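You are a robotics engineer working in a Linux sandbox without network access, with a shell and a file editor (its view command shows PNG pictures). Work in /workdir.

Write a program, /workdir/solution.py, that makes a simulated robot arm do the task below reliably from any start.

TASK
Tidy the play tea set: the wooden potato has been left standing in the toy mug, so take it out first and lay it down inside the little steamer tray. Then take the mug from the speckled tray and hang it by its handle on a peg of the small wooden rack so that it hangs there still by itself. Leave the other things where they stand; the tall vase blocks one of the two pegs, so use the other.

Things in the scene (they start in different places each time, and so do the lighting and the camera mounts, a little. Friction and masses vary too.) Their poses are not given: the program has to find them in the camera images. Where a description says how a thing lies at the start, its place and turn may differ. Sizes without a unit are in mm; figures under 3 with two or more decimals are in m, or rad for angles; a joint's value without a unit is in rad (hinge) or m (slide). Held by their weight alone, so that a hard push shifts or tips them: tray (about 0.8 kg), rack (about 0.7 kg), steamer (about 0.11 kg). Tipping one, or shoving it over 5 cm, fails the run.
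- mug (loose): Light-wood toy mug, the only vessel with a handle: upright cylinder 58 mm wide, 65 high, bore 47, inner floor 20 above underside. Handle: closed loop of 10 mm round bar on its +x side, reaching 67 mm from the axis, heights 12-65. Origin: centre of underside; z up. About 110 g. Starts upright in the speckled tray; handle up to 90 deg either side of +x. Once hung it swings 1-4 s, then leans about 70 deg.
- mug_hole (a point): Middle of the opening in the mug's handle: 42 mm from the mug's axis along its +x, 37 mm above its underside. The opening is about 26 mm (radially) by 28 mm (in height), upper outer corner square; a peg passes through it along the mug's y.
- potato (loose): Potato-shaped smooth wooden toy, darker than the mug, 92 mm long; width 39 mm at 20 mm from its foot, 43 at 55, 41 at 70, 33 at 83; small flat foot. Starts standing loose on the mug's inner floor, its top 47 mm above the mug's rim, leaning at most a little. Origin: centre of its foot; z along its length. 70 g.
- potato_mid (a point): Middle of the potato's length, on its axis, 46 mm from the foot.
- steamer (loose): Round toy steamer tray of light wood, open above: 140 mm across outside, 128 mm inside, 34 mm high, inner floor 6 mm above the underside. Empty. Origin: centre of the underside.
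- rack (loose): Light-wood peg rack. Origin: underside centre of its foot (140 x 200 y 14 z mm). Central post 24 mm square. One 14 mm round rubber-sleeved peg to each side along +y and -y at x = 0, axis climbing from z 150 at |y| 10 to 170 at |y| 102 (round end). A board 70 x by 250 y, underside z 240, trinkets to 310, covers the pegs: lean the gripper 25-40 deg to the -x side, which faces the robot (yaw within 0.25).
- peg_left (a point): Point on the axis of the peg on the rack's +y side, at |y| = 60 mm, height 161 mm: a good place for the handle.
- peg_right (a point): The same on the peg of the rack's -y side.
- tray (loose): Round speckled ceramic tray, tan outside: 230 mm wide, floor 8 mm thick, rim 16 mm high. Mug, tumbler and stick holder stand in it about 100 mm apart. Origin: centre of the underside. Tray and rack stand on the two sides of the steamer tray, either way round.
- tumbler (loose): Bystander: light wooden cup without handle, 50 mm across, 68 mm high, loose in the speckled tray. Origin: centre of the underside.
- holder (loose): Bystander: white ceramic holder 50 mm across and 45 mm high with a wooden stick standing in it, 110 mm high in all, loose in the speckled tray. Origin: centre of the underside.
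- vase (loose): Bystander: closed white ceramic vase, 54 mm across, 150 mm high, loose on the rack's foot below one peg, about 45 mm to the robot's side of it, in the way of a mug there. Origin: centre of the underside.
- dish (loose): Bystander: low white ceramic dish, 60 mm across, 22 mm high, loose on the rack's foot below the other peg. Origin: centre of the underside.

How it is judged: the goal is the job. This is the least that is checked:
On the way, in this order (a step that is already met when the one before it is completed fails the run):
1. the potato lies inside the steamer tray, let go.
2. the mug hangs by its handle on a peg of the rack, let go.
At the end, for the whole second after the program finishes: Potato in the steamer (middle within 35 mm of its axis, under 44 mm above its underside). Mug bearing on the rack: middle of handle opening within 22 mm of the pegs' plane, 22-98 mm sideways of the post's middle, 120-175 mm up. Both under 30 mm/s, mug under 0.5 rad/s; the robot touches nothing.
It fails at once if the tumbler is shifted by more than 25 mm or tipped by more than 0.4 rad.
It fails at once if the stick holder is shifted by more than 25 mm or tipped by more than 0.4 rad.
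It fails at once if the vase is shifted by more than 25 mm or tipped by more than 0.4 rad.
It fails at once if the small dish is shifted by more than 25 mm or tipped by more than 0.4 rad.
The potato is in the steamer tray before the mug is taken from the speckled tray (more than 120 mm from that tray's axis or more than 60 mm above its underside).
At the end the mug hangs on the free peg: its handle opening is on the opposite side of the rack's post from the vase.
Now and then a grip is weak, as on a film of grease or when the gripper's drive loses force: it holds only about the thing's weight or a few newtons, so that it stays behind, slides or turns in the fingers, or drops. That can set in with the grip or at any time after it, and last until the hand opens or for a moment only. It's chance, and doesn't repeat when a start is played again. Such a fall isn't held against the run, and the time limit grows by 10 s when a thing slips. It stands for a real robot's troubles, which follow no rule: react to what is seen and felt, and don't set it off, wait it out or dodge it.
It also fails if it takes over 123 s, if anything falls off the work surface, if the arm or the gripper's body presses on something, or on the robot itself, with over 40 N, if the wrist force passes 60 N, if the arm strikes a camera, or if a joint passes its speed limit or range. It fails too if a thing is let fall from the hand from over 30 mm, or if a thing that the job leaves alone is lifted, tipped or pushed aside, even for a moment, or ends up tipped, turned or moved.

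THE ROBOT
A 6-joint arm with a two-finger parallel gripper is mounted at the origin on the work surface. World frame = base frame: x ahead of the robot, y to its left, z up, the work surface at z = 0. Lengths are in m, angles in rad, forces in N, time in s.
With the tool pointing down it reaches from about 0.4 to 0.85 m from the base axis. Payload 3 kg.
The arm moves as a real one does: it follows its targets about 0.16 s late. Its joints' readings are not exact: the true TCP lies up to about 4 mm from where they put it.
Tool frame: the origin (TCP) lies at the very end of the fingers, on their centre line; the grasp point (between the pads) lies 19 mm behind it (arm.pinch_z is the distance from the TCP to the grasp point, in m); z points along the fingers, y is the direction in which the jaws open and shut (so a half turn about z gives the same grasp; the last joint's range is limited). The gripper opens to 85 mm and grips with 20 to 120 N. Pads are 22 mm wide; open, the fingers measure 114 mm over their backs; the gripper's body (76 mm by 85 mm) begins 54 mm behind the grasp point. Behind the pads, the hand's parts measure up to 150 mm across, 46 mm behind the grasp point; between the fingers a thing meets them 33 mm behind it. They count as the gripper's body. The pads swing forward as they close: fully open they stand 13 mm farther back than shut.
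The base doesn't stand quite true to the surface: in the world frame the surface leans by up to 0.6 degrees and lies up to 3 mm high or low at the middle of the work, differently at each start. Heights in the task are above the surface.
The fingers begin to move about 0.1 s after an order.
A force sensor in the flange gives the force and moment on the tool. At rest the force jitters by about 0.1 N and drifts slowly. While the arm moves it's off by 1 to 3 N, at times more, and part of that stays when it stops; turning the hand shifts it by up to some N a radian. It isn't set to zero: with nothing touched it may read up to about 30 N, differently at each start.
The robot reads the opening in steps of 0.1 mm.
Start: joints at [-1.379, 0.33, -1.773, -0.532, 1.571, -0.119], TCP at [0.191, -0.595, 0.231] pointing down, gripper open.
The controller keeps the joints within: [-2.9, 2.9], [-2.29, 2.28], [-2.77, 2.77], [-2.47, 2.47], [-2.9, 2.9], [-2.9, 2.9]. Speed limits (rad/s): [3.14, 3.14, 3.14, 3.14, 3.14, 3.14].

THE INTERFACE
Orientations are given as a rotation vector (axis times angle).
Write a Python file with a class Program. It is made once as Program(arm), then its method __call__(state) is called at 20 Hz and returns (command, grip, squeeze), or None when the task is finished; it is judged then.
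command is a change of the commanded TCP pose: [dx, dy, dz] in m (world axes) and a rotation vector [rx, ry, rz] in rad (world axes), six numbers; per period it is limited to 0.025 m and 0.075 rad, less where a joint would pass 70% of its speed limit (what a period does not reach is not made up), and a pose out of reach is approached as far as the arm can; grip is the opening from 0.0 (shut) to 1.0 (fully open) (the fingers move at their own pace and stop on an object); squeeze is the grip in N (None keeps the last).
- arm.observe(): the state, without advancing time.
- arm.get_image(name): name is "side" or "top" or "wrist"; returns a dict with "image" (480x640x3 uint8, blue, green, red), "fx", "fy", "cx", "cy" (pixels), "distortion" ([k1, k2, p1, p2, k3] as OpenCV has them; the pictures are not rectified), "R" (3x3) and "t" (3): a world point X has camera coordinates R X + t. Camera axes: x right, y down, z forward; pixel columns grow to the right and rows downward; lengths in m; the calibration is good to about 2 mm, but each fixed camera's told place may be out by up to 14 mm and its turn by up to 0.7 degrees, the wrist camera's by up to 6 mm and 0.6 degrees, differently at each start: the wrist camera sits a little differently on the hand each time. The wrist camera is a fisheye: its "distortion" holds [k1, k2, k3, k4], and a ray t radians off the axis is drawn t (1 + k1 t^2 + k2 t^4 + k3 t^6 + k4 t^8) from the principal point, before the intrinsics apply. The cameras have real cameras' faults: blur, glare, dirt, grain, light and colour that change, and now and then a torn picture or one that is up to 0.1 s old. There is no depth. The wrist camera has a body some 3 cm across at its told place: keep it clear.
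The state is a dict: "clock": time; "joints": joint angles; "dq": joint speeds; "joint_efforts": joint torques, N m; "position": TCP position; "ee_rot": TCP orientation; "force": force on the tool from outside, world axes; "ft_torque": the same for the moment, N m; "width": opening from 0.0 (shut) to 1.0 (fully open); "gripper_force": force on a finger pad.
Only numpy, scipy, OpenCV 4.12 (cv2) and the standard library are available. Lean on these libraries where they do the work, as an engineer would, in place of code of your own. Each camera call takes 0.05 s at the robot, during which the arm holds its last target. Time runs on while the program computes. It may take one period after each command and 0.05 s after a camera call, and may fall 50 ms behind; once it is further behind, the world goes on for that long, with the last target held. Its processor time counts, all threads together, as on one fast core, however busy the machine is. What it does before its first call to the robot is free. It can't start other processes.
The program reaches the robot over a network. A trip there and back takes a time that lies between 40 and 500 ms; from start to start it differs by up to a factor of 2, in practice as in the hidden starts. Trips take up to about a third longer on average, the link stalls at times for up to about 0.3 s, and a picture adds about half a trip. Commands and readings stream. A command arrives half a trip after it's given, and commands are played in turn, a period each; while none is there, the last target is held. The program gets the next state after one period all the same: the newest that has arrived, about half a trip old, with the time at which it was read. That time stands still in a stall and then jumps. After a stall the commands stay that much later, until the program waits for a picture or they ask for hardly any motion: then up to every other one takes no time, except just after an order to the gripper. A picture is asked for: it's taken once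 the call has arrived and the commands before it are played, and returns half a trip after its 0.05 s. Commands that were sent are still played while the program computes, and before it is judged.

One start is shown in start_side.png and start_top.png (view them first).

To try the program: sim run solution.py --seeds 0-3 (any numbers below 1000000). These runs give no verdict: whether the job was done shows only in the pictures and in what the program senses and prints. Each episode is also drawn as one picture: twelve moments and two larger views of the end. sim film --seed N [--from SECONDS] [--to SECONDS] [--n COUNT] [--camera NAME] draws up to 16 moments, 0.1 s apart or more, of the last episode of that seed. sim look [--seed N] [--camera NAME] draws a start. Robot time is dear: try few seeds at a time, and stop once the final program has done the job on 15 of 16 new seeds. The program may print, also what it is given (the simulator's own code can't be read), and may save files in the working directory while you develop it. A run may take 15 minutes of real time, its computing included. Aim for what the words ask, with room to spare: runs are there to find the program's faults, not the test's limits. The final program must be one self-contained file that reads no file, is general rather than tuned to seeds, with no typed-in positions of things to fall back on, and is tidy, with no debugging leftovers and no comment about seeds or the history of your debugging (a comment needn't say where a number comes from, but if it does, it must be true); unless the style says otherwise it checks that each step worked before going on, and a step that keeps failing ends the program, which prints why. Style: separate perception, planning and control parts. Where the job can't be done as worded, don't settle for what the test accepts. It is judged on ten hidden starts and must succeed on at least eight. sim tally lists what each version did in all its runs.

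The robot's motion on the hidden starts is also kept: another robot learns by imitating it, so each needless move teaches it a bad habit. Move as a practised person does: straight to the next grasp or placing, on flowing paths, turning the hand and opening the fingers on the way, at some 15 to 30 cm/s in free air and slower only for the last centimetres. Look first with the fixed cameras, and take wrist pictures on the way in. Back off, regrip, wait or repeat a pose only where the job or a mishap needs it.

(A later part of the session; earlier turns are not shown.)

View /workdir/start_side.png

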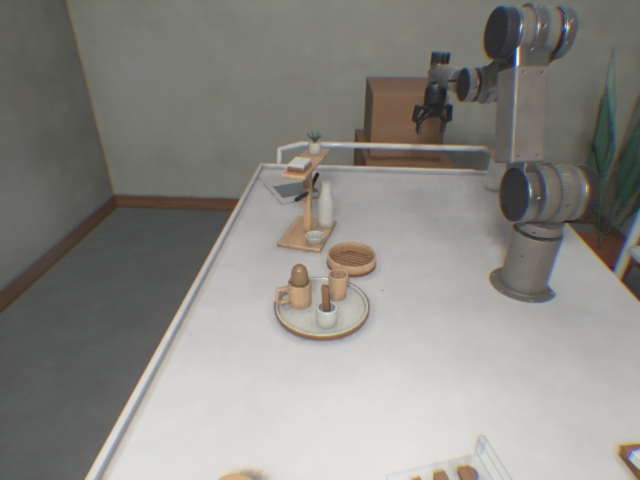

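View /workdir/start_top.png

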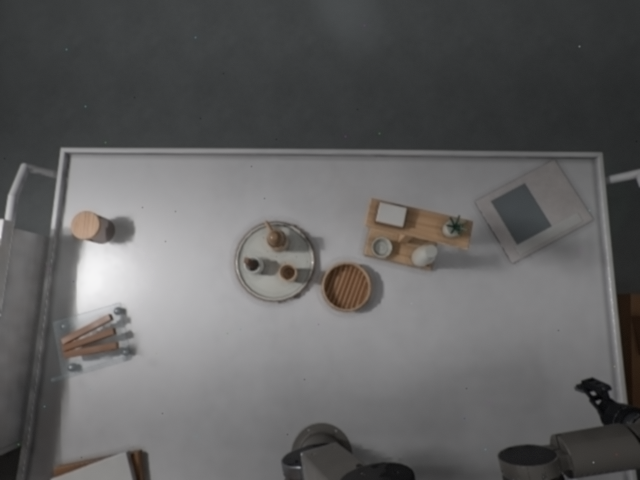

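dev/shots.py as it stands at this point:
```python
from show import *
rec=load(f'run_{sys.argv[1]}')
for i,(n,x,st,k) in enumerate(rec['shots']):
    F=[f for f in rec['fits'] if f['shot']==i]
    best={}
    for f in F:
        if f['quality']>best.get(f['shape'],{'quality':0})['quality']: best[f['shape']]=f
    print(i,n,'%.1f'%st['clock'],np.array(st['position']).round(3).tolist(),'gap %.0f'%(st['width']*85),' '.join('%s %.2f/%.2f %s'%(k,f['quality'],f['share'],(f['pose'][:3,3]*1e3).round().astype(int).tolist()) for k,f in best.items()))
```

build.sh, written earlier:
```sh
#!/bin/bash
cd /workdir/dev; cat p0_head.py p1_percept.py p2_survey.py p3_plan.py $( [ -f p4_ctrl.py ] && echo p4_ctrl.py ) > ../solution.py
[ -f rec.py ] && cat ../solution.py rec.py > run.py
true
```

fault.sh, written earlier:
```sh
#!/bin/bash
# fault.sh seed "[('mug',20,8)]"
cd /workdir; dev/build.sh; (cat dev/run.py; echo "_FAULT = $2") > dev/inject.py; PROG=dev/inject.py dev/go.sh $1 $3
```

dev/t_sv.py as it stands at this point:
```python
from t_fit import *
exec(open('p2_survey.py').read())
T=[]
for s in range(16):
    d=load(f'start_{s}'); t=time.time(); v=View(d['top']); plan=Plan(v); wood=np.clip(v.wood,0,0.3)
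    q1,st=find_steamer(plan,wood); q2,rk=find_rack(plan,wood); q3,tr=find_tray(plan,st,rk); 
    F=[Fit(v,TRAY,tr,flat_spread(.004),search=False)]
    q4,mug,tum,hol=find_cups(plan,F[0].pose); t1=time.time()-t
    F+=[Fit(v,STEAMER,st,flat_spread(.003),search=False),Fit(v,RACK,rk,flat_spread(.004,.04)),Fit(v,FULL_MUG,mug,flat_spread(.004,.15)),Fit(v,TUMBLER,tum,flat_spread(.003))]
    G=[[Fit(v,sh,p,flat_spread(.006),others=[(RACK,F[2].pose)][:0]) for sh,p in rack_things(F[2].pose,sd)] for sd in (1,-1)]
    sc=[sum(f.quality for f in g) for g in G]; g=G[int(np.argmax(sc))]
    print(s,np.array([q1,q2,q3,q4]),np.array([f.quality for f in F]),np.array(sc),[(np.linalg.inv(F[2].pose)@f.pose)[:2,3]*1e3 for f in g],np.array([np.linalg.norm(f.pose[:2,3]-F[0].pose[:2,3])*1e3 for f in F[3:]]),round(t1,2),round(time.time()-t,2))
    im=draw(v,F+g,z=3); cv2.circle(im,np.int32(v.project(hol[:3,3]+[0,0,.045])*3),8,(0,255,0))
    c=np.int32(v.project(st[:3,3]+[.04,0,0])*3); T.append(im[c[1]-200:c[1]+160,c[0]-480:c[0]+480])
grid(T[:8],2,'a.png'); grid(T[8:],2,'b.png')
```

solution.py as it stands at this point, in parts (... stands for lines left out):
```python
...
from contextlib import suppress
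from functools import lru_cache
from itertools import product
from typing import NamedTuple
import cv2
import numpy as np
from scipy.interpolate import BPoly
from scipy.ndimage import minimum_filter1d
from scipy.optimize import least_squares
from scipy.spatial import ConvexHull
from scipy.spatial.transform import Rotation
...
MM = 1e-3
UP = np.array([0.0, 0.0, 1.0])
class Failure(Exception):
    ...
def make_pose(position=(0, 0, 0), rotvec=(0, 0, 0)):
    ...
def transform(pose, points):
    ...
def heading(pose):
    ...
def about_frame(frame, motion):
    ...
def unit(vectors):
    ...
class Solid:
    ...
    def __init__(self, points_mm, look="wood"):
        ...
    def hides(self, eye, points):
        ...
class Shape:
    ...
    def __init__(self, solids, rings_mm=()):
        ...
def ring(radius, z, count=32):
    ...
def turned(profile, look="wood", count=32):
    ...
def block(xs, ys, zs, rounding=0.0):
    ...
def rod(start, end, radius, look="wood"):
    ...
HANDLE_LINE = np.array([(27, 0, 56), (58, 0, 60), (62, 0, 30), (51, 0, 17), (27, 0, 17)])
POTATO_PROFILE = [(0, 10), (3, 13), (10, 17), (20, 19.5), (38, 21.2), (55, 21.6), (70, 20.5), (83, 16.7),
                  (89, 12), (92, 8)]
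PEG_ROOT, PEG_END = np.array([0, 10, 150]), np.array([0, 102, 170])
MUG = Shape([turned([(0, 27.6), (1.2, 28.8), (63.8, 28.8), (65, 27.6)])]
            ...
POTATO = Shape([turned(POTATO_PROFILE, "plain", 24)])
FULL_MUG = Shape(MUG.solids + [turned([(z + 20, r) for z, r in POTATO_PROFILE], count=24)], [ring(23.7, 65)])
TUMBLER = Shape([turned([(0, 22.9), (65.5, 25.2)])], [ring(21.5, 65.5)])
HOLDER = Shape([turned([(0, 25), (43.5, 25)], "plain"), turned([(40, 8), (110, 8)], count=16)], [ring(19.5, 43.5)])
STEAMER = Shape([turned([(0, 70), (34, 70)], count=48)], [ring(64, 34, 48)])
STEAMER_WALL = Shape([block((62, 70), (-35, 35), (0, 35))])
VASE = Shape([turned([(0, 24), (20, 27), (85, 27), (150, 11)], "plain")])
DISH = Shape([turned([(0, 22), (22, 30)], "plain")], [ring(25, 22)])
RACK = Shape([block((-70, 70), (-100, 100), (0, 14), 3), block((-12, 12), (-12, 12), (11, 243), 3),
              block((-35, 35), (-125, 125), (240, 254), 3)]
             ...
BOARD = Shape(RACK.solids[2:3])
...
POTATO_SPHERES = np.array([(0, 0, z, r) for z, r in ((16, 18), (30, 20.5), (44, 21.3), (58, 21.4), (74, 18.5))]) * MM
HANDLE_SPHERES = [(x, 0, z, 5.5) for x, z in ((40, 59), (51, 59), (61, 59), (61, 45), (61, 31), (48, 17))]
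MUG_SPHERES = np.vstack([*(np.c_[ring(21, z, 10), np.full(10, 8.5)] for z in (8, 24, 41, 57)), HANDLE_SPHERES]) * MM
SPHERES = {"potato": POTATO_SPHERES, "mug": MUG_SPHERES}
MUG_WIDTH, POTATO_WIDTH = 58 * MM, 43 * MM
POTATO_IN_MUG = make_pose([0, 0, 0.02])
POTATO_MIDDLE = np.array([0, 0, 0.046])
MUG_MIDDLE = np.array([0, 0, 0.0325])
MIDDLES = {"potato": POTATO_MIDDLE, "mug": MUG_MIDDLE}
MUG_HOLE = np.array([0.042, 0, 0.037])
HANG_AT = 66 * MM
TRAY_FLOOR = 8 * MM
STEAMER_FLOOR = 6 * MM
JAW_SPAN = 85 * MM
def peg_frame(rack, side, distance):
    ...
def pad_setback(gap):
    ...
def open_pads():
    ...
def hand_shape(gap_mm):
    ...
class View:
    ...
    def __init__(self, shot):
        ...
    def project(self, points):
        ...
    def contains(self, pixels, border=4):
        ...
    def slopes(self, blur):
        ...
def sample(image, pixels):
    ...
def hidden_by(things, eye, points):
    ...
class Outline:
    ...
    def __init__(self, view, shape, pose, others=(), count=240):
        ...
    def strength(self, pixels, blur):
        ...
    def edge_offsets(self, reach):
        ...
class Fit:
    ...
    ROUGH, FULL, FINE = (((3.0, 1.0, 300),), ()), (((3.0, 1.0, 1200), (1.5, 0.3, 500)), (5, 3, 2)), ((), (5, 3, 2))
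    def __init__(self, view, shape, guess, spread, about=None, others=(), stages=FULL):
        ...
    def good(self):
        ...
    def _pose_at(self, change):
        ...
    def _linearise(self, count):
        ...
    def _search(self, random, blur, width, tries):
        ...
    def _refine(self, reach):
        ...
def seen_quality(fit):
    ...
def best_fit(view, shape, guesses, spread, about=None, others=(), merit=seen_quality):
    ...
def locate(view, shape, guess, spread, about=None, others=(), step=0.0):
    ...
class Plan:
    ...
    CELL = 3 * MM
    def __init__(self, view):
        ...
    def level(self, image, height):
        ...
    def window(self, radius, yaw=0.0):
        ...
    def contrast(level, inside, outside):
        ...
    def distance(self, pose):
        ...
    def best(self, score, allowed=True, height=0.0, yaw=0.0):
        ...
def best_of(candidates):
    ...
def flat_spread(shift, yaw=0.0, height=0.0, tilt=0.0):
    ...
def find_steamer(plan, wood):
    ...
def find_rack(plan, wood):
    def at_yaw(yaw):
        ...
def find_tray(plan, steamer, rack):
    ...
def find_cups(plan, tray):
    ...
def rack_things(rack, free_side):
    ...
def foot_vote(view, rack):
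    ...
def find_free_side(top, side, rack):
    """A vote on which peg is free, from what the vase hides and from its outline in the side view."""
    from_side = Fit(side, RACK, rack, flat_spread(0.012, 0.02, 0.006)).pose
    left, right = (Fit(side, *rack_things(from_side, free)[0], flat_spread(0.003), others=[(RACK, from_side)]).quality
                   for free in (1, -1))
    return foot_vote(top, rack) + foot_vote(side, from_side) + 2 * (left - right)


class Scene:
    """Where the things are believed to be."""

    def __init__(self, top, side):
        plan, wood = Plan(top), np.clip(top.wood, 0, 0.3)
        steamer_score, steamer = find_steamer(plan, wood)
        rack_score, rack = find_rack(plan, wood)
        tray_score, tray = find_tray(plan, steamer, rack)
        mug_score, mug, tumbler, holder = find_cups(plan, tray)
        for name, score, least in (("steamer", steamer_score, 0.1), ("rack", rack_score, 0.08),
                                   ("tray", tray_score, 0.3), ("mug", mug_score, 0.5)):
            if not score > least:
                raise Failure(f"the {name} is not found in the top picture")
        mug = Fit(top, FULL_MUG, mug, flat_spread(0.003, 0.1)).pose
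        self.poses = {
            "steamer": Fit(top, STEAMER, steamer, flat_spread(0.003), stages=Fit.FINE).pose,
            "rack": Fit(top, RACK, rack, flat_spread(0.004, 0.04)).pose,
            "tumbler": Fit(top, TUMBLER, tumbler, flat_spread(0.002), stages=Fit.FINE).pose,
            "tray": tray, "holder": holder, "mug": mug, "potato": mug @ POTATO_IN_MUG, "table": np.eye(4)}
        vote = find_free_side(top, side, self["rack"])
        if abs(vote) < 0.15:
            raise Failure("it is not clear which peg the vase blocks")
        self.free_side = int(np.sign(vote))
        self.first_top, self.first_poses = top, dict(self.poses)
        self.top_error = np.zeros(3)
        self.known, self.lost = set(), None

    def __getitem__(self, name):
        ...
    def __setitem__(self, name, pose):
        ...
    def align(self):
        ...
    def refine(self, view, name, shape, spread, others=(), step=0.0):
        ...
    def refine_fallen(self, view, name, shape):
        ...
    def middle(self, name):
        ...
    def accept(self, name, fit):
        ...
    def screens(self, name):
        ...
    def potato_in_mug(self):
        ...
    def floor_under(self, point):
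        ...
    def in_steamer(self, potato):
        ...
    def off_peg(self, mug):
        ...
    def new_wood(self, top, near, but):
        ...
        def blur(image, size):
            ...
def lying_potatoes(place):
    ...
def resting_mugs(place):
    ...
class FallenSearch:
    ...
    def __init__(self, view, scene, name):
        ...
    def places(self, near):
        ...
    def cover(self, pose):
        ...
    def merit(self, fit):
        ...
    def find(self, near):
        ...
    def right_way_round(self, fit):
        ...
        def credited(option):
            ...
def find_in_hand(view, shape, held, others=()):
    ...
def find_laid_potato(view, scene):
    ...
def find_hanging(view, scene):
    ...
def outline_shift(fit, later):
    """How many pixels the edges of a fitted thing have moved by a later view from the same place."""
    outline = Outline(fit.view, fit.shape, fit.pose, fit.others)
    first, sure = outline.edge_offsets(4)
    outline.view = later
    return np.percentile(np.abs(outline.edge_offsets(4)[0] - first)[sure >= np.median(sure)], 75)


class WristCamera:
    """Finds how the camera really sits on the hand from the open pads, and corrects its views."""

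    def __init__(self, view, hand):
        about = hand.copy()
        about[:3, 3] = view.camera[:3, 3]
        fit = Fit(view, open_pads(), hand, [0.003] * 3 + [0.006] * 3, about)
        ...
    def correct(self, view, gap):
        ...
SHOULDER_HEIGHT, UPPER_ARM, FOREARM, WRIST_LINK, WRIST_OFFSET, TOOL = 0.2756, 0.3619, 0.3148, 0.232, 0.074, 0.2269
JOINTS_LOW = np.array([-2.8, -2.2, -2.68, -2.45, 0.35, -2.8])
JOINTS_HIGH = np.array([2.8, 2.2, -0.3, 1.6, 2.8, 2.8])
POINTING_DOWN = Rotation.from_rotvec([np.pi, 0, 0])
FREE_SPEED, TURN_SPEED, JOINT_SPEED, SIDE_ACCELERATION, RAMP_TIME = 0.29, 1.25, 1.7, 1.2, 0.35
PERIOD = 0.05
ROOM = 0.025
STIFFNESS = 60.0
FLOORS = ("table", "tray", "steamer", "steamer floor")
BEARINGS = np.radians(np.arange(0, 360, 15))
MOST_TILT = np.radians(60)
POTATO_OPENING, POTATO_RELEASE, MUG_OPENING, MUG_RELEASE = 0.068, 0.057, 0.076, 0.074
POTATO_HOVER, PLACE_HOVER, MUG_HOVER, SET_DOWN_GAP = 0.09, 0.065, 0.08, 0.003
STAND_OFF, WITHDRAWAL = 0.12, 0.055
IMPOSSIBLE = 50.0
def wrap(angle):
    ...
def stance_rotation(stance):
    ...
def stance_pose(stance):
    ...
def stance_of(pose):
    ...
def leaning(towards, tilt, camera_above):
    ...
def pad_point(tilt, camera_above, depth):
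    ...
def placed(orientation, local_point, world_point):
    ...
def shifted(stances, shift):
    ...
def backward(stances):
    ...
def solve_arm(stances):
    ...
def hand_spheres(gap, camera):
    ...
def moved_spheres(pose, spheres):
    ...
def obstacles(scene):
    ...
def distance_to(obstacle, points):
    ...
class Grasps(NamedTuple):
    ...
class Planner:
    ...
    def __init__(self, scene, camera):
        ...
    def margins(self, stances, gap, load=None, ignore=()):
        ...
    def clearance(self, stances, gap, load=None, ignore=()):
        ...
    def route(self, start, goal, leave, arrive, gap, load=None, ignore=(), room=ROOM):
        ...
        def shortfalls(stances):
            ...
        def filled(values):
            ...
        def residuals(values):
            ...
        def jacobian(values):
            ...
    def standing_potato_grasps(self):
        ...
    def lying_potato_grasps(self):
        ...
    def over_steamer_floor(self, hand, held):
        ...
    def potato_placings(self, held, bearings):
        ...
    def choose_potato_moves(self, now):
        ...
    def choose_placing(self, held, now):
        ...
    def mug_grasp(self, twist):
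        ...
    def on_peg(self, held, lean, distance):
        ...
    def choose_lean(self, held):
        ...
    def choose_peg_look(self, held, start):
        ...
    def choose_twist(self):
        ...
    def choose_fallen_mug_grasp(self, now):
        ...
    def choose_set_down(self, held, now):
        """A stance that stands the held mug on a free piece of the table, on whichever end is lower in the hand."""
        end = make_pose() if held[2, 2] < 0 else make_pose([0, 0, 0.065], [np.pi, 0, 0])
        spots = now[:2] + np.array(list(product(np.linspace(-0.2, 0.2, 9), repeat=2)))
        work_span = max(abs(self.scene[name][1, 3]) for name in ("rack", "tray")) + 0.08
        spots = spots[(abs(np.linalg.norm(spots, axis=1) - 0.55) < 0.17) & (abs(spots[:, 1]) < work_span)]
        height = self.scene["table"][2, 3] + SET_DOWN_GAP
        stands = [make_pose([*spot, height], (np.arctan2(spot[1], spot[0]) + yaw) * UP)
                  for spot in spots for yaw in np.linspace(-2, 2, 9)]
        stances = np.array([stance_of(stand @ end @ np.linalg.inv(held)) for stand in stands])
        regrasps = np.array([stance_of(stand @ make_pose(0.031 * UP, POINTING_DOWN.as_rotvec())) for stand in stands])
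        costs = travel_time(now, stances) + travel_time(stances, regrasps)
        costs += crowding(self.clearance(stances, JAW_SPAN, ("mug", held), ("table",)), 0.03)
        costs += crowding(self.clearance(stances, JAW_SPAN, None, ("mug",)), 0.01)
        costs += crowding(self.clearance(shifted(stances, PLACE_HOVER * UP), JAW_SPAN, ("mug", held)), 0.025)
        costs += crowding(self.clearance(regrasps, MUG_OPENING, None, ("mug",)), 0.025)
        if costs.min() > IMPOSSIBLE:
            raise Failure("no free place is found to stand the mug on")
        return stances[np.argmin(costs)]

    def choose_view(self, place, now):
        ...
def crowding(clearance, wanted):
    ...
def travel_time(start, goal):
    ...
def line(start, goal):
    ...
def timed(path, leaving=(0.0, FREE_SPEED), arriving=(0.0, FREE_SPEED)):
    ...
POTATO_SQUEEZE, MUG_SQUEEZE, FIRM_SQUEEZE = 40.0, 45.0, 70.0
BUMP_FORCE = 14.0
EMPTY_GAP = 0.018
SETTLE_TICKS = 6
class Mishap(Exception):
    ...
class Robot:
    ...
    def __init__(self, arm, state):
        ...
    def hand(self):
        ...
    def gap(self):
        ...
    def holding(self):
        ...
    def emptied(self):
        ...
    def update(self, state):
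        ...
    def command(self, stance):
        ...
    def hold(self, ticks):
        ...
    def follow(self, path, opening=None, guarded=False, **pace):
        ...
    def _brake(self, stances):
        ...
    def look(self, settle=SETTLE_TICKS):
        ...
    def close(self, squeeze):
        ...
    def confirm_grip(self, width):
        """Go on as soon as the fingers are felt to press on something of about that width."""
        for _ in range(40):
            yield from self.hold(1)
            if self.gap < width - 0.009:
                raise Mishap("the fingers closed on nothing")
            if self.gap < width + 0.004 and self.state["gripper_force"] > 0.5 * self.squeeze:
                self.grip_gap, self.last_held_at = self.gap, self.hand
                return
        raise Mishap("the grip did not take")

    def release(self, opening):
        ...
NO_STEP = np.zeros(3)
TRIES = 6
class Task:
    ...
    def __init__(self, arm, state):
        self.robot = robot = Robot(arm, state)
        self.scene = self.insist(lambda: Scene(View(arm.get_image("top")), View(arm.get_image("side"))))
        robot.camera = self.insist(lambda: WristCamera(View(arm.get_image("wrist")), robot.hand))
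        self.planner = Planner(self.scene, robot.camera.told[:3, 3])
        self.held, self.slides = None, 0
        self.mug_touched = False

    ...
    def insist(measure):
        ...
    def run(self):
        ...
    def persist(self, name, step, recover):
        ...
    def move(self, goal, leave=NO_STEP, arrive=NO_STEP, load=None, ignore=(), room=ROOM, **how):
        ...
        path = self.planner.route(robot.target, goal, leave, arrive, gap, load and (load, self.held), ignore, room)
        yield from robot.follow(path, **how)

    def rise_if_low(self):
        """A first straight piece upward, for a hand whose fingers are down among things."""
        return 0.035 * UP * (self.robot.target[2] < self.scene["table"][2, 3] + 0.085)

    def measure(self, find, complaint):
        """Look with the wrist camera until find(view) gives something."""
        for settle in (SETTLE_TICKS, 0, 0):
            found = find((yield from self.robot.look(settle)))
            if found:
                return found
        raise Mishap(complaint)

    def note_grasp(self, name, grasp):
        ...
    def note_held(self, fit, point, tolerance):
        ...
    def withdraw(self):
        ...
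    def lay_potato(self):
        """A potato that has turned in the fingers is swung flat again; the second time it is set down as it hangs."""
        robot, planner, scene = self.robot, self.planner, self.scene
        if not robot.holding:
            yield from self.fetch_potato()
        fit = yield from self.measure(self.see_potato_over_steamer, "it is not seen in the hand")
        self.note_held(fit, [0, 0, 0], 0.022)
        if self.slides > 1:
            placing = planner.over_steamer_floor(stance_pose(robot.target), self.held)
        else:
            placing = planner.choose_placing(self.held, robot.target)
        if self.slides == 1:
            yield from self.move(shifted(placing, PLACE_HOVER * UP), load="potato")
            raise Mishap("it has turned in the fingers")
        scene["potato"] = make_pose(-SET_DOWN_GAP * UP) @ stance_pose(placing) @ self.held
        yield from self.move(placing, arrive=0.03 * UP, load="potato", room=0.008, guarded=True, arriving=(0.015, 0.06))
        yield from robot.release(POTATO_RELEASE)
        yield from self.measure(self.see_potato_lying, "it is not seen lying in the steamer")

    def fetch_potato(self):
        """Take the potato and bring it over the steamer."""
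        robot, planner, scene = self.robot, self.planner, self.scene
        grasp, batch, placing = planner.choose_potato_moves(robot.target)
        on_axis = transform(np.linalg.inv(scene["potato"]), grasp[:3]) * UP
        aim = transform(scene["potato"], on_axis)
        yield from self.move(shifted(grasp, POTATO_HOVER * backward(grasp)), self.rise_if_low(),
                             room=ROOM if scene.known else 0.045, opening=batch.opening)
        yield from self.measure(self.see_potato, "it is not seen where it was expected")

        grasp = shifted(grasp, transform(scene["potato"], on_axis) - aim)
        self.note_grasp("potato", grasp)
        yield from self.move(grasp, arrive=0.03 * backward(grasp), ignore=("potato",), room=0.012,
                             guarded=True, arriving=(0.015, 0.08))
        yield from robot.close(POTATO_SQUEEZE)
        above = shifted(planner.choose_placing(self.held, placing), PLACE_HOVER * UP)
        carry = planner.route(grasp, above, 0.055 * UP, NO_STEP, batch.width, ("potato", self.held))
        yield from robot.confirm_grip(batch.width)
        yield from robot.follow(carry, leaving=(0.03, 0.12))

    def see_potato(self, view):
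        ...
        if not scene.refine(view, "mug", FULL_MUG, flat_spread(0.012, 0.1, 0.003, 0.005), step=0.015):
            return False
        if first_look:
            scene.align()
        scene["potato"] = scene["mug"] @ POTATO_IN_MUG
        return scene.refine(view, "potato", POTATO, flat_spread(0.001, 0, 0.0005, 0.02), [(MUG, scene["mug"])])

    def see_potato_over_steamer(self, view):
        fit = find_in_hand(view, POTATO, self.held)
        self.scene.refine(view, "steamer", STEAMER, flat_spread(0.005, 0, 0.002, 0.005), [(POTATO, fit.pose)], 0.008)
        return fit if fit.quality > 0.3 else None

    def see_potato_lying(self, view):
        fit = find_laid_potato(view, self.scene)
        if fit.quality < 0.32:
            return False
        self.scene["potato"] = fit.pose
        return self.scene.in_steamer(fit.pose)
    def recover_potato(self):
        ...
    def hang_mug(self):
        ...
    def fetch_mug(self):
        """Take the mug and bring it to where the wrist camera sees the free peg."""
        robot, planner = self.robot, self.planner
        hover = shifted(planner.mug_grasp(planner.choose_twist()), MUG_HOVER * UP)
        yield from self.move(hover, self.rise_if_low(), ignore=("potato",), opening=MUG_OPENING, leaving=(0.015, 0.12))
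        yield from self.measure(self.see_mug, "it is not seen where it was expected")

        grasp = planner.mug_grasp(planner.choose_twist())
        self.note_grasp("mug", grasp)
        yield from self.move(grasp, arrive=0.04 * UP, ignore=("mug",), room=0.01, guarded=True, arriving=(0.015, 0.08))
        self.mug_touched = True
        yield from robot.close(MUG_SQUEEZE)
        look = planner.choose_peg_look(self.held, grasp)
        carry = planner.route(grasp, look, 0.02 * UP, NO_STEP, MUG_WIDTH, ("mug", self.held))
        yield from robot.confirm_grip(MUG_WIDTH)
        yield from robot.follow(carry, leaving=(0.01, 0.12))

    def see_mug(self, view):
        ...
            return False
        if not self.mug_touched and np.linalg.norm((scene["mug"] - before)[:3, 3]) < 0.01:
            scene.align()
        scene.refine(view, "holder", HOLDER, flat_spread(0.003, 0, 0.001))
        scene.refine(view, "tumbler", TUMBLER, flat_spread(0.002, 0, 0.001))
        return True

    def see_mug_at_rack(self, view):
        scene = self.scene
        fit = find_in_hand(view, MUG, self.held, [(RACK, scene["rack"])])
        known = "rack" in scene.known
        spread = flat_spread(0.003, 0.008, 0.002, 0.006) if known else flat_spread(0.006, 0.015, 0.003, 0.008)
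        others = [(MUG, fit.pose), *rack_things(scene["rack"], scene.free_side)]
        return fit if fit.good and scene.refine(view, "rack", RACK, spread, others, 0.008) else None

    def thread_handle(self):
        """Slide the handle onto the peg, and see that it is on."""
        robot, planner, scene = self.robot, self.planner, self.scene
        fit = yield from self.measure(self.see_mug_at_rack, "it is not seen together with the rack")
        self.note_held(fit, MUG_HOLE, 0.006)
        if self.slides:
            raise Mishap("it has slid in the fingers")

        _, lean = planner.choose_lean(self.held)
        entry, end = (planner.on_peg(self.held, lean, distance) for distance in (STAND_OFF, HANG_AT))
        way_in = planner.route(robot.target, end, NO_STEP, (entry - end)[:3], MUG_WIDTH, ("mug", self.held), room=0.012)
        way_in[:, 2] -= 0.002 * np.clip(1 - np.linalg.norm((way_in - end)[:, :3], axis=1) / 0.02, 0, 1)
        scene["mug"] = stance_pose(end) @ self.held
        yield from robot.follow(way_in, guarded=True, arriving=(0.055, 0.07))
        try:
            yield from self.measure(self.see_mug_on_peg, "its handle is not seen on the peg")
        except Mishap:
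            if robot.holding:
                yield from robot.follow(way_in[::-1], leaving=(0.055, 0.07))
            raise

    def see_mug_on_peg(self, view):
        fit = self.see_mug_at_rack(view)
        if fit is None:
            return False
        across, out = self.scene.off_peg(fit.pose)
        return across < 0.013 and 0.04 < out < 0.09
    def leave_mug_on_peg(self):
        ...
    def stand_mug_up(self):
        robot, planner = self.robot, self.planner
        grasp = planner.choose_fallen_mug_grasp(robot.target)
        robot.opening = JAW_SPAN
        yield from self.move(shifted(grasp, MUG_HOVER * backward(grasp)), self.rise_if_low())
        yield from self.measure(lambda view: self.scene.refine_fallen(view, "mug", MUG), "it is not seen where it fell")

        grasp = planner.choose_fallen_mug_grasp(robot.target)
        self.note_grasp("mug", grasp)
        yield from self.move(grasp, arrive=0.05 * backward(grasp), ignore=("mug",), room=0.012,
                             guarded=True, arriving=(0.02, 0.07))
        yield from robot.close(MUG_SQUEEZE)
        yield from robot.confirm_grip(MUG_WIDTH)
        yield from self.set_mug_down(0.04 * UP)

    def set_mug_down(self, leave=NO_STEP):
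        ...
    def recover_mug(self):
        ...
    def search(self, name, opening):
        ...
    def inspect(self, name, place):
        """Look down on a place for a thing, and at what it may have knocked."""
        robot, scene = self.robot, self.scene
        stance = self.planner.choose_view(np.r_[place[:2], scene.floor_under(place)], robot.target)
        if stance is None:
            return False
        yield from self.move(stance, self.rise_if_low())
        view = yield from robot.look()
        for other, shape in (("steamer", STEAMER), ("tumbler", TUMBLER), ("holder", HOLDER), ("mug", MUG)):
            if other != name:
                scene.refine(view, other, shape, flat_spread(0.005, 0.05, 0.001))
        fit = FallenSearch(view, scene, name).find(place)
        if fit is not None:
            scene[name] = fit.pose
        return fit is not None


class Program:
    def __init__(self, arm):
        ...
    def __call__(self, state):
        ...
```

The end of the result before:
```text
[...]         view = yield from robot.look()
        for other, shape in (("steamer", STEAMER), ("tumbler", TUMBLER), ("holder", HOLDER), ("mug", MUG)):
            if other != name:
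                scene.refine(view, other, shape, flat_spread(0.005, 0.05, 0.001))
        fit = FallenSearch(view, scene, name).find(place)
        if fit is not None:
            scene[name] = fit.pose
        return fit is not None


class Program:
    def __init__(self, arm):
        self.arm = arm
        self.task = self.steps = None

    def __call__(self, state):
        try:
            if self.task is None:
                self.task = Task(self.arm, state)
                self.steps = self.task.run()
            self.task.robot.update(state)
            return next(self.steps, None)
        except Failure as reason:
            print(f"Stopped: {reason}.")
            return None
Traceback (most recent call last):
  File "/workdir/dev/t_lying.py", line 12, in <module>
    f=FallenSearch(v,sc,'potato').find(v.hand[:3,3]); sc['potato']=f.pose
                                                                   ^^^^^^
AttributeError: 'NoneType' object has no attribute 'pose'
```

```bash
cd /workdir/dev && export OMP_NUM_THREADS=1 OPENBLAS_NUM_THREADS=1 && python3 - <<'P'
import re
def sub(path, old, new):
    s=open(path).read(); assert s.count(old)==1,(path,old,s.count(old)); open(path,'w').write(s.replace(old,new))
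v,c='p2_survey.py','p4_ctrl.py'
s=open(c).read()
for name in ('see_potato','see_potato_over_steamer','see_potato_lying','see_mug','see_mug_at_rack','see_mug_on_peg'):
    a=s.index('    def %s(self'%name); b=s.index('    def ',a+10); s=s[:a]+s[b:]
s=s.replace('''    def measure(self, find, complaint):
        """Look with the wrist camera until find(view) gives something."""''','''    def measure(self, check, complaint, *given):
        """Look with the wrist camera until check(view, *given) gives something."""''')
s=s.replace('found = find((yield from self.robot.look(settle)))','found = check((yield from self.robot.look(settle)), *given)')
s=s.replace('self.see_potato_over_steamer, "it is not seen in the hand"','self.sees.potato_over_steamer, "it is not seen in the hand", self.held')
s=s.replace('self.see_mug_at_rack, "it is not seen together with the rack"','self.sees.mug_at_rack, "it is not seen together with the rack", self.held')
s=s.replace('self.see_mug_on_peg, "its handle is not seen on the peg"','self.sees.mug_on_peg, "its handle is not seen on the peg", self.held')
s=s.replace('self.see_potato_lying','self.sees.potato_laid').replace('self.see_potato,','self.sees.potato_ahead,').replace('self.see_mug,','self.sees.mug_ahead,')
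s=s.replace('self.measure(lambda view: self.scene.refine_fallen(view, "mug", MUG), "it is not seen where it fell")','self.measure(self.scene.refine_fallen, "it is not seen where it fell", "mug", MUG)')
s=s.replace('        self.mug_touched = False\n','').replace('        self.mug_touched = True\n','        self.scene.mug_touched = True\n')
s=s.replace('        self.held, self.slides = None, 0\n','        self.sees = Checks(self.scene)\n        self.held, self.slides = None, 0\n')
a=s.index('        view = yield from robot.look()\n        for other'); b=s.index('\n\nclass Program')
s=s[:a]+'        return self.sees.fallen((yield from robot.look()), name, place)\n'+s[b:]
s=s.replace('"""Look down on a place for a thing, and at what it may have knocked."""','"""Look down on a place; True if the thing is found."""')
s=s.replace('''        """Slide the handle onto the peg, and see that it is on."""''','''        """Slide the handle onto the peg, sinking a little at the end to shorten its drop, and see that it is on."""''')
open(c,'w').write(s)
sub(c,'''        for _ in range(40):
            yield from self.hold(1)
            if self.gap < width - 0.009:
                raise Mishap("the fingers closed on nothing")
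            if self.gap < width + 0.004 and self.state["gripper_force"] > 0.5 * self.squeeze:
                self.grip_gap, self.last_held_at = self.gap, self.hand
                return
        raise Mishap("the grip did not take")
''','''        touched = np.inf
        for _ in range(40):
            yield from self.hold(1)
            if self.gap < width - 0.009:
                raise Mishap("the fingers closed on nothing")
            if self.gap < width + 0.004:
                if self.state["gripper_force"] > 0.5 * self.squeeze:
                    self.grip_gap, self.last_held_at = self.gap, self.hand
                    return
                touched = min(touched, self.state["clock"])
                if self.state["clock"] > touched + 0.3:
                    raise Mishap("the grip is weak")
        raise Mishap("the fingers did not close on it")
''')
sub(v,'        self.known, self.lost = set(), None\n','        self.known, self.lost, self.mug_touched = set(), None, False\n')
sub(v,'''    """Where the things are believed to be."""''','''    """Where the things are believed to be: from the fixed cameras at first, and `known` once seen or put close up."""''')
open(v,'w').write(open(v).read()) if False else None
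sub(v,'''class WristCamera:''','''class Checks:
    """What the wrist views along the way must show. Each check improves the scene, and gives nothing if it fails."""

    def __init__(self, scene):
        self.scene = scene

    def potato_ahead(self, view):
        scene = self.scene
        if not scene.potato_in_mug():
            return scene.refine_fallen(view, "potato", POTATO)
        first_look = not scene.known
        if not scene.refine(view, "mug", FULL_MUG, flat_spread(0.012, 0.1, 0.003, 0.005), step=0.015):
            return False
        if first_look:
            scene.align()
        scene["potato"] = scene["mug"] @ POTATO_IN_MUG
        return scene.refine(view, "potato", POTATO, flat_spread(0.001, 0, 0.0005, 0.02), [(MUG, scene["mug"])])

    def potato_over_steamer(self, view, held):
        fit = find_in_hand(view, POTATO, held)
        self.scene.refine(view, "steamer", STEAMER, flat_spread(0.005, 0, 0.002, 0.005), [(POTATO, fit.pose)], 0.008)
        return fit if fit.quality > 0.3 else None

    def potato_laid(self, view):
        fit = find_laid_potato(view, self.scene)
        if fit.quality < 0.32:
            return False
        self.scene["potato"] = fit.pose
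        return self.scene.in_steamer(fit.pose)

    def mug_ahead(self, view):
        scene = self.scene
        before = scene["mug"]
        if not scene.refine(view, "mug", MUG, flat_spread(0.004, 0.1, 0.002, 0.005), step=0.008):
            return False
        if not scene.mug_touched and np.linalg.norm((scene["mug"] - before)[:3, 3]) < 0.01:
            scene.align()
        scene.refine(view, "holder", HOLDER, flat_spread(0.003, 0, 0.001))
        scene.refine(view, "tumbler", TUMBLER, flat_spread(0.002, 0, 0.001))
        return True

    def mug_at_rack(self, view, held):
        scene = self.scene
        fit = find_in_hand(view, MUG, held, [(RACK, scene["rack"])])
        known = "rack" in scene.known
        spread = flat_spread(0.003, 0.008, 0.002, 0.006) if known else flat_spread(0.006, 0.015, 0.003, 0.008)
        others = [(MUG, fit.pose), *rack_things(scene["rack"], scene.free_side)]
        return fit if fit.good and scene.refine(view, "rack", RACK, spread, others, 0.008) else None

    def mug_on_peg(self, view, held):
        fit = self.mug_at_rack(view, held)
        if fit is None:
            return False
        across, out = self.scene.off_peg(fit.pose)
        return across < 0.013 and 0.04 < out < 0.09

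    def fallen(self, view, name, near):
        """The things it may have knocked are measured again first."""
        scene = self.scene
        for other, shape in (("steamer", STEAMER), ("tumbler", TUMBLER), ("holder", HOLDER), ("mug", MUG)):
            if other != name:
                scene.refine(view, other, shape, flat_spread(0.005, 0.05, 0.001))
        fit = FallenSearch(view, scene, name).find(near)
        if fit is not None:
            scene[name] = fit.pose
        return fit is not None


class WristCamera:''')
P
./build.sh; awk 'length>120{print FILENAME":"FNR": "$0}' p?_*.py; grep -n "see_\|sees\." ../solution.py; ./fault.sh 22 "[('potato',2,6),('mug',22,4)]"; python3 shots.py 22
```

```text
1556:        fit = yield from self.measure(self.sees.potato_over_steamer, "it is not seen in the hand", self.held)
1568:        yield from self.measure(self.sees.potato_laid, "it is not seen lying in the steamer")
1578:        yield from self.measure(self.sees.potato_ahead, "it is not seen where it was expected")
1619:        yield from self.measure(self.sees.mug_ahead, "it is not seen where it was expected")
1634:        fit = yield from self.measure(self.sees.mug_at_rack, "it is not seen together with the rack", self.held)
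1646:            yield from self.measure(self.sees.mug_on_peg, "its handle is not seen on the peg", self.held)
1748:        return self.sees.fallen((yield from robot.look()), name, place)
seed 22: ran (44.7 s, 3.77 s of it while the program computed)
  peaks (forces smoothed over 0.04 s; joint_speed as a share of its limit): {'wrist_N': 10.79, 'joint_speed': 0.5}
  printed:
    [8.5] INJECT ('potato', 2, 6) [ 0.454  0.339  0.086 -0.679 -0.679 -0.785]
    [9.8] Trouble with the potato: it slipped out of the fingers.
    [23.3] INJECT ('mug', 22, 4) [ 0.438  0.175  0.171  0.035 -0.175  0.125]
    [24.4] Trouble with the mug: it slipped out of the fingers.
    [42.7] Done: the potato lies in the steamer and the mug hangs on the free peg.
seed 22 drawn, picture: /workdir/pics/film_47_22.png
1 run
0 top 0.3 [0.191, -0.595, 0.231] gap 85 FULL_MUG 0.63/0.73 [439, 348, 8] STEAMER 0.44/1.00 [403, 105, 0] RACK 0.66/0.41 [632, -89, 0] TUMBLER 0.39/1.00 [470, 251, 8]
1 side 0.8 [0.191, -0.595, 0.231] gap 85 RACK 0.84/0.71 [634, -80, -3] VASE 0.53/1.00 [586, -24, 11]
2 wrist 1.9 [0.191, -0.595, 0.231] gap 85 None 0.86/1.00 [190, -592, 228]
3 wrist 6.8 [0.396, 0.391, 0.14] gap 68 FULL_MUG 0.52/0.59 [445, 346, 5] POTATO 0.51/0.61 [445, 347, 25]
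4 wrist 11.7 [0.4, 0.373, 0.146] gap 68 FULL_MUG 0.68/0.57 [446, 346, 4] POTATO 0.55/0.62 [446, 345, 24]
5 wrist 16.3 [0.414, 0.103, 0.083] gap 40 POTATO 0.90/0.81 [355, 103, 93] STEAMER 0.54/1.00 [406, 107, -3]
6 wrist 18.3 [0.413, 0.107, 0.018] gap 57 POTATO 0.62/0.67 [357, 105, 20]
7 wrist 20.7 [0.444, 0.346, 0.12] gap 76 MUG 0.87/0.80 [446, 346, 4] HOLDER 0.20/0.85 [551, 320, 4] TUMBLER 0.81/1.00 [477, 249, 3]
8 wrist 26.5 [0.455, 0.042, 0.156] gap 76 STEAMER 0.77/0.89 [407, 104, -3] TUMBLER 0.89/0.68 [472, 254, 3] HOLDER 0.41/0.09 [544, 323, 4] MUG 0.94/0.80 [528, 164, -4]
9 wrist 29.3 [0.526, 0.166, 0.111] gap 76 MUG 0.91/0.81 [530, 163, -4] TUMBLER 0.82/0.53 [473, 252, 3]
10 wrist 33.8 [0.566, -0.226, 0.141] gap 57 MUG 0.78/0.72 [590, -223, 115] RACK 0.82/0.44 [637, -87, -4]
11 wrist 36.1 [0.608, -0.155, 0.128] gap 57 MUG 0.76/0.65 [634, -153, 103] RACK 0.83/0.42 [638, -88, -3]
12 wrist 37.8 [0.573, -0.157, 0.17] gap 74 MUG 0.73/0.73 [653, -153, 93]
13 wrist 38.5 [0.573, -0.157, 0.17] gap 74 MUG 0.64/0.67 [669, -150, 98]
14 wrist 39.2 [0.573, -0.157, 0.17] gap 74 MUG 0.73/0.71 [661, -150, 93]
15 wrist 40.1 [0.573, -0.157, 0.17] gap 74 MUG 0.72/0.71 [664, -150, 94]
16 wrist 40.9 [0.573, -0.157, 0.17] gap 74 MUG 0.76/0.68 [664, -152, 95]
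17 wrist 41.6 [0.573, -0.157, 0.17] gap 74 MUG 0.74/0.69 [664, -151, 95]
18 wrist 42.4 [0.573, -0.157, 0.17] gap 74 MUG 0.76/0.68 [664, -151, 95]
19 wrist 43.3 [0.573, -0.157, 0.17] gap 74
```

```bash
cd /workdir/dev && export OMP_NUM_THREADS=1 OPENBLAS_NUM_THREADS=1; python3 show.py 22 3 4; ./fault.sh 18 "[('mug',24,4)]"; python3 shots.py 18 | tail -n +7 | head -9
```

View /workdir/pics/a.png

```text
seed 18: ran (58.73 s, 4.39 s of it while the program computed)
  peaks (forces smoothed over 0.04 s; joint_speed as a share of its limit): {'wrist_N': 10.51, 'joint_speed': 0.53}
  printed:
    [19.3] INJECT ('mug', 24, 4) [ 0.522  0.009  0.177 -0.101 -0.456  0.016]
    [20.2] Trouble with the mug: it slipped out of the fingers.
    [56.6] Done: the potato lies in the steamer and the mug hangs on the free peg.
seed 18 drawn, picture: /workdir/pics/film_48_18.png
1 run
6 wrist 16.5 [0.5, 0.154, 0.122] gap 76 MUG 0.86/0.80 [506, 157, 7] HOLDER 0.19/0.36 [507, 58, 7] TUMBLER 0.78/1.00 [598, 114, 6]
7 wrist 20.9 [0.54, -0.082, 0.15] gap 0 
8 wrist 23.4 [0.513, -0.046, 0.209] gap 76 STEAMER 0.76/0.86 [415, -113, -3] TUMBLER 0.91/1.00 [596, 119, 6] HOLDER 0.56/0.88 [510, 59, 7] MUG 0.85/0.57 [668, -60, 28]
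9 wrist 26.2 [0.671, -0.057, 0.088] gap 85 MUG 0.84/0.61 [666, -62, 30]
10 wrist 30.9 [0.54, -0.034, 0.09] gap 57 MUG 0.83/0.53 [535, -41, 133]
11 wrist 36.6 [0.337, -0.235, 0.114] gap 76 MUG 0.82/0.55 [338, -238, 63]
12 wrist 40.8 [0.479, -0.091, 0.158] gap 57 MUG 0.66/0.54 [467, -92, 185] RACK 0.84/0.51 [564, -251, 0]
13 wrist 43.5 [0.537, -0.178, 0.14] gap 57 MUG 0.80/0.39 [522, -175, 165] RACK 0.91/0.37 [563, -252, 0]
14 wrist 45.3 [0.505, -0.172, 0.184] gap 74 MUG 0.60/0.46 [529, -177, 118]
```

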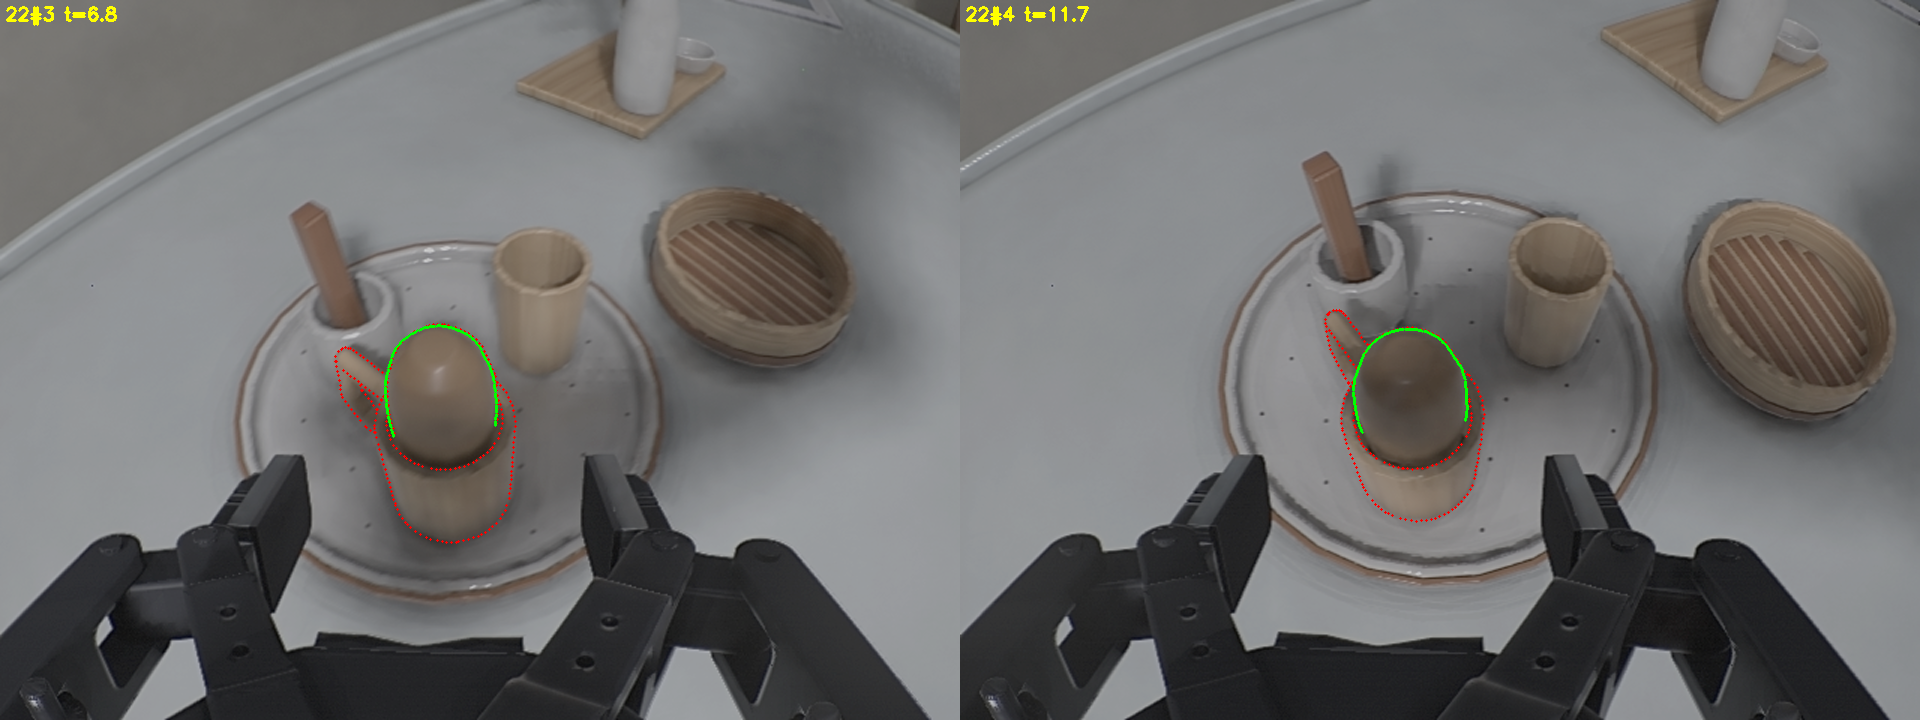

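```bash
cd /workdir/dev && python3 - <<'P'
def sub(path, old, new):
    s=open(path).read(); assert s.count(old)==1,(path,old,s.count(old)); open(path,'w').write(s.replace(old,new))
sub('p2_survey.py','''        return scene.refine(view, "potato", POTATO, flat_spread(0.001, 0, 0.0005, 0.02), [(MUG, scene["mug"])])
''','''        seen = scene.refine(view, "potato", POTATO, flat_spread(0.001, 0, 0.0005, 0.02), [(MUG, scene["mug"])])
        return seen or first_look
''')
sub('p3_plan.py','costs = travel_time(now, stances) + travel_time(stances, regrasps)','costs = 2 * travel_time(now, stances) + travel_time(stances, regrasps)')
P
./build.sh; cd ..; wc -l solution.py; grep -n "print(" solution.py; sim run solution.py --seeds 100-103 | tee dev/final1.log
```

```text
1766 solution.py
1503:        print("Done: the potato lies in the steamer and the mug hangs on the free peg.")
1513:                print(f"Trouble with the {name}: {mishap}.")
1765:            print(f"Stopped: {reason}.")
seed 100: ran (31.77 s, 2.33 s of it while the program computed)
  peaks (forces smoothed over 0.04 s; joint_speed as a share of its limit): {'wrist_N': 9.55, 'joint_speed': 0.51}
  printed:
    Done: the potato lies in the steamer and the mug hangs on the free peg.
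seed 101: ran (35.91 s, 2.61 s of it while the program computed)
  peaks (forces smoothed over 0.04 s; joint_speed as a share of its limit): {'wrist_N': 9.71, 'joint_speed': 0.54}
  printed:
    Trouble with the mug: it has slid in the fingers.
    Done: the potato lies in the steamer and the mug hangs on the free peg.
seed 102: ran (31.62 s, 1.7 s of it while the program computed)
  peaks (forces smoothed over 0.04 s; joint_speed as a share of its limit): {'wrist_N': 9.18, 'joint_speed': 0.54}
  printed:
    Done: the potato lies in the steamer and the mug hangs on the free peg.
seed 103: ran (34.14 s, 2.37 s of it while the program computed)
  peaks (forces smoothed over 0.04 s; joint_speed as a share of its limit): {'wrist_N': 10.05, 'joint_speed': 0.54}
  printed:
    Done: the potato lies in the steamer and the mug hangs on the free peg.
seed 100 drawn, picture: /workdir/pics/film_52_100.png
seed 101 drawn, picture: /workdir/pics/film_52_101.png
seed 102 drawn, picture: /workdir/pics/film_52_102.png
seed 103 drawn, picture: /workdir/pics/film_52_103.png
4 run
```

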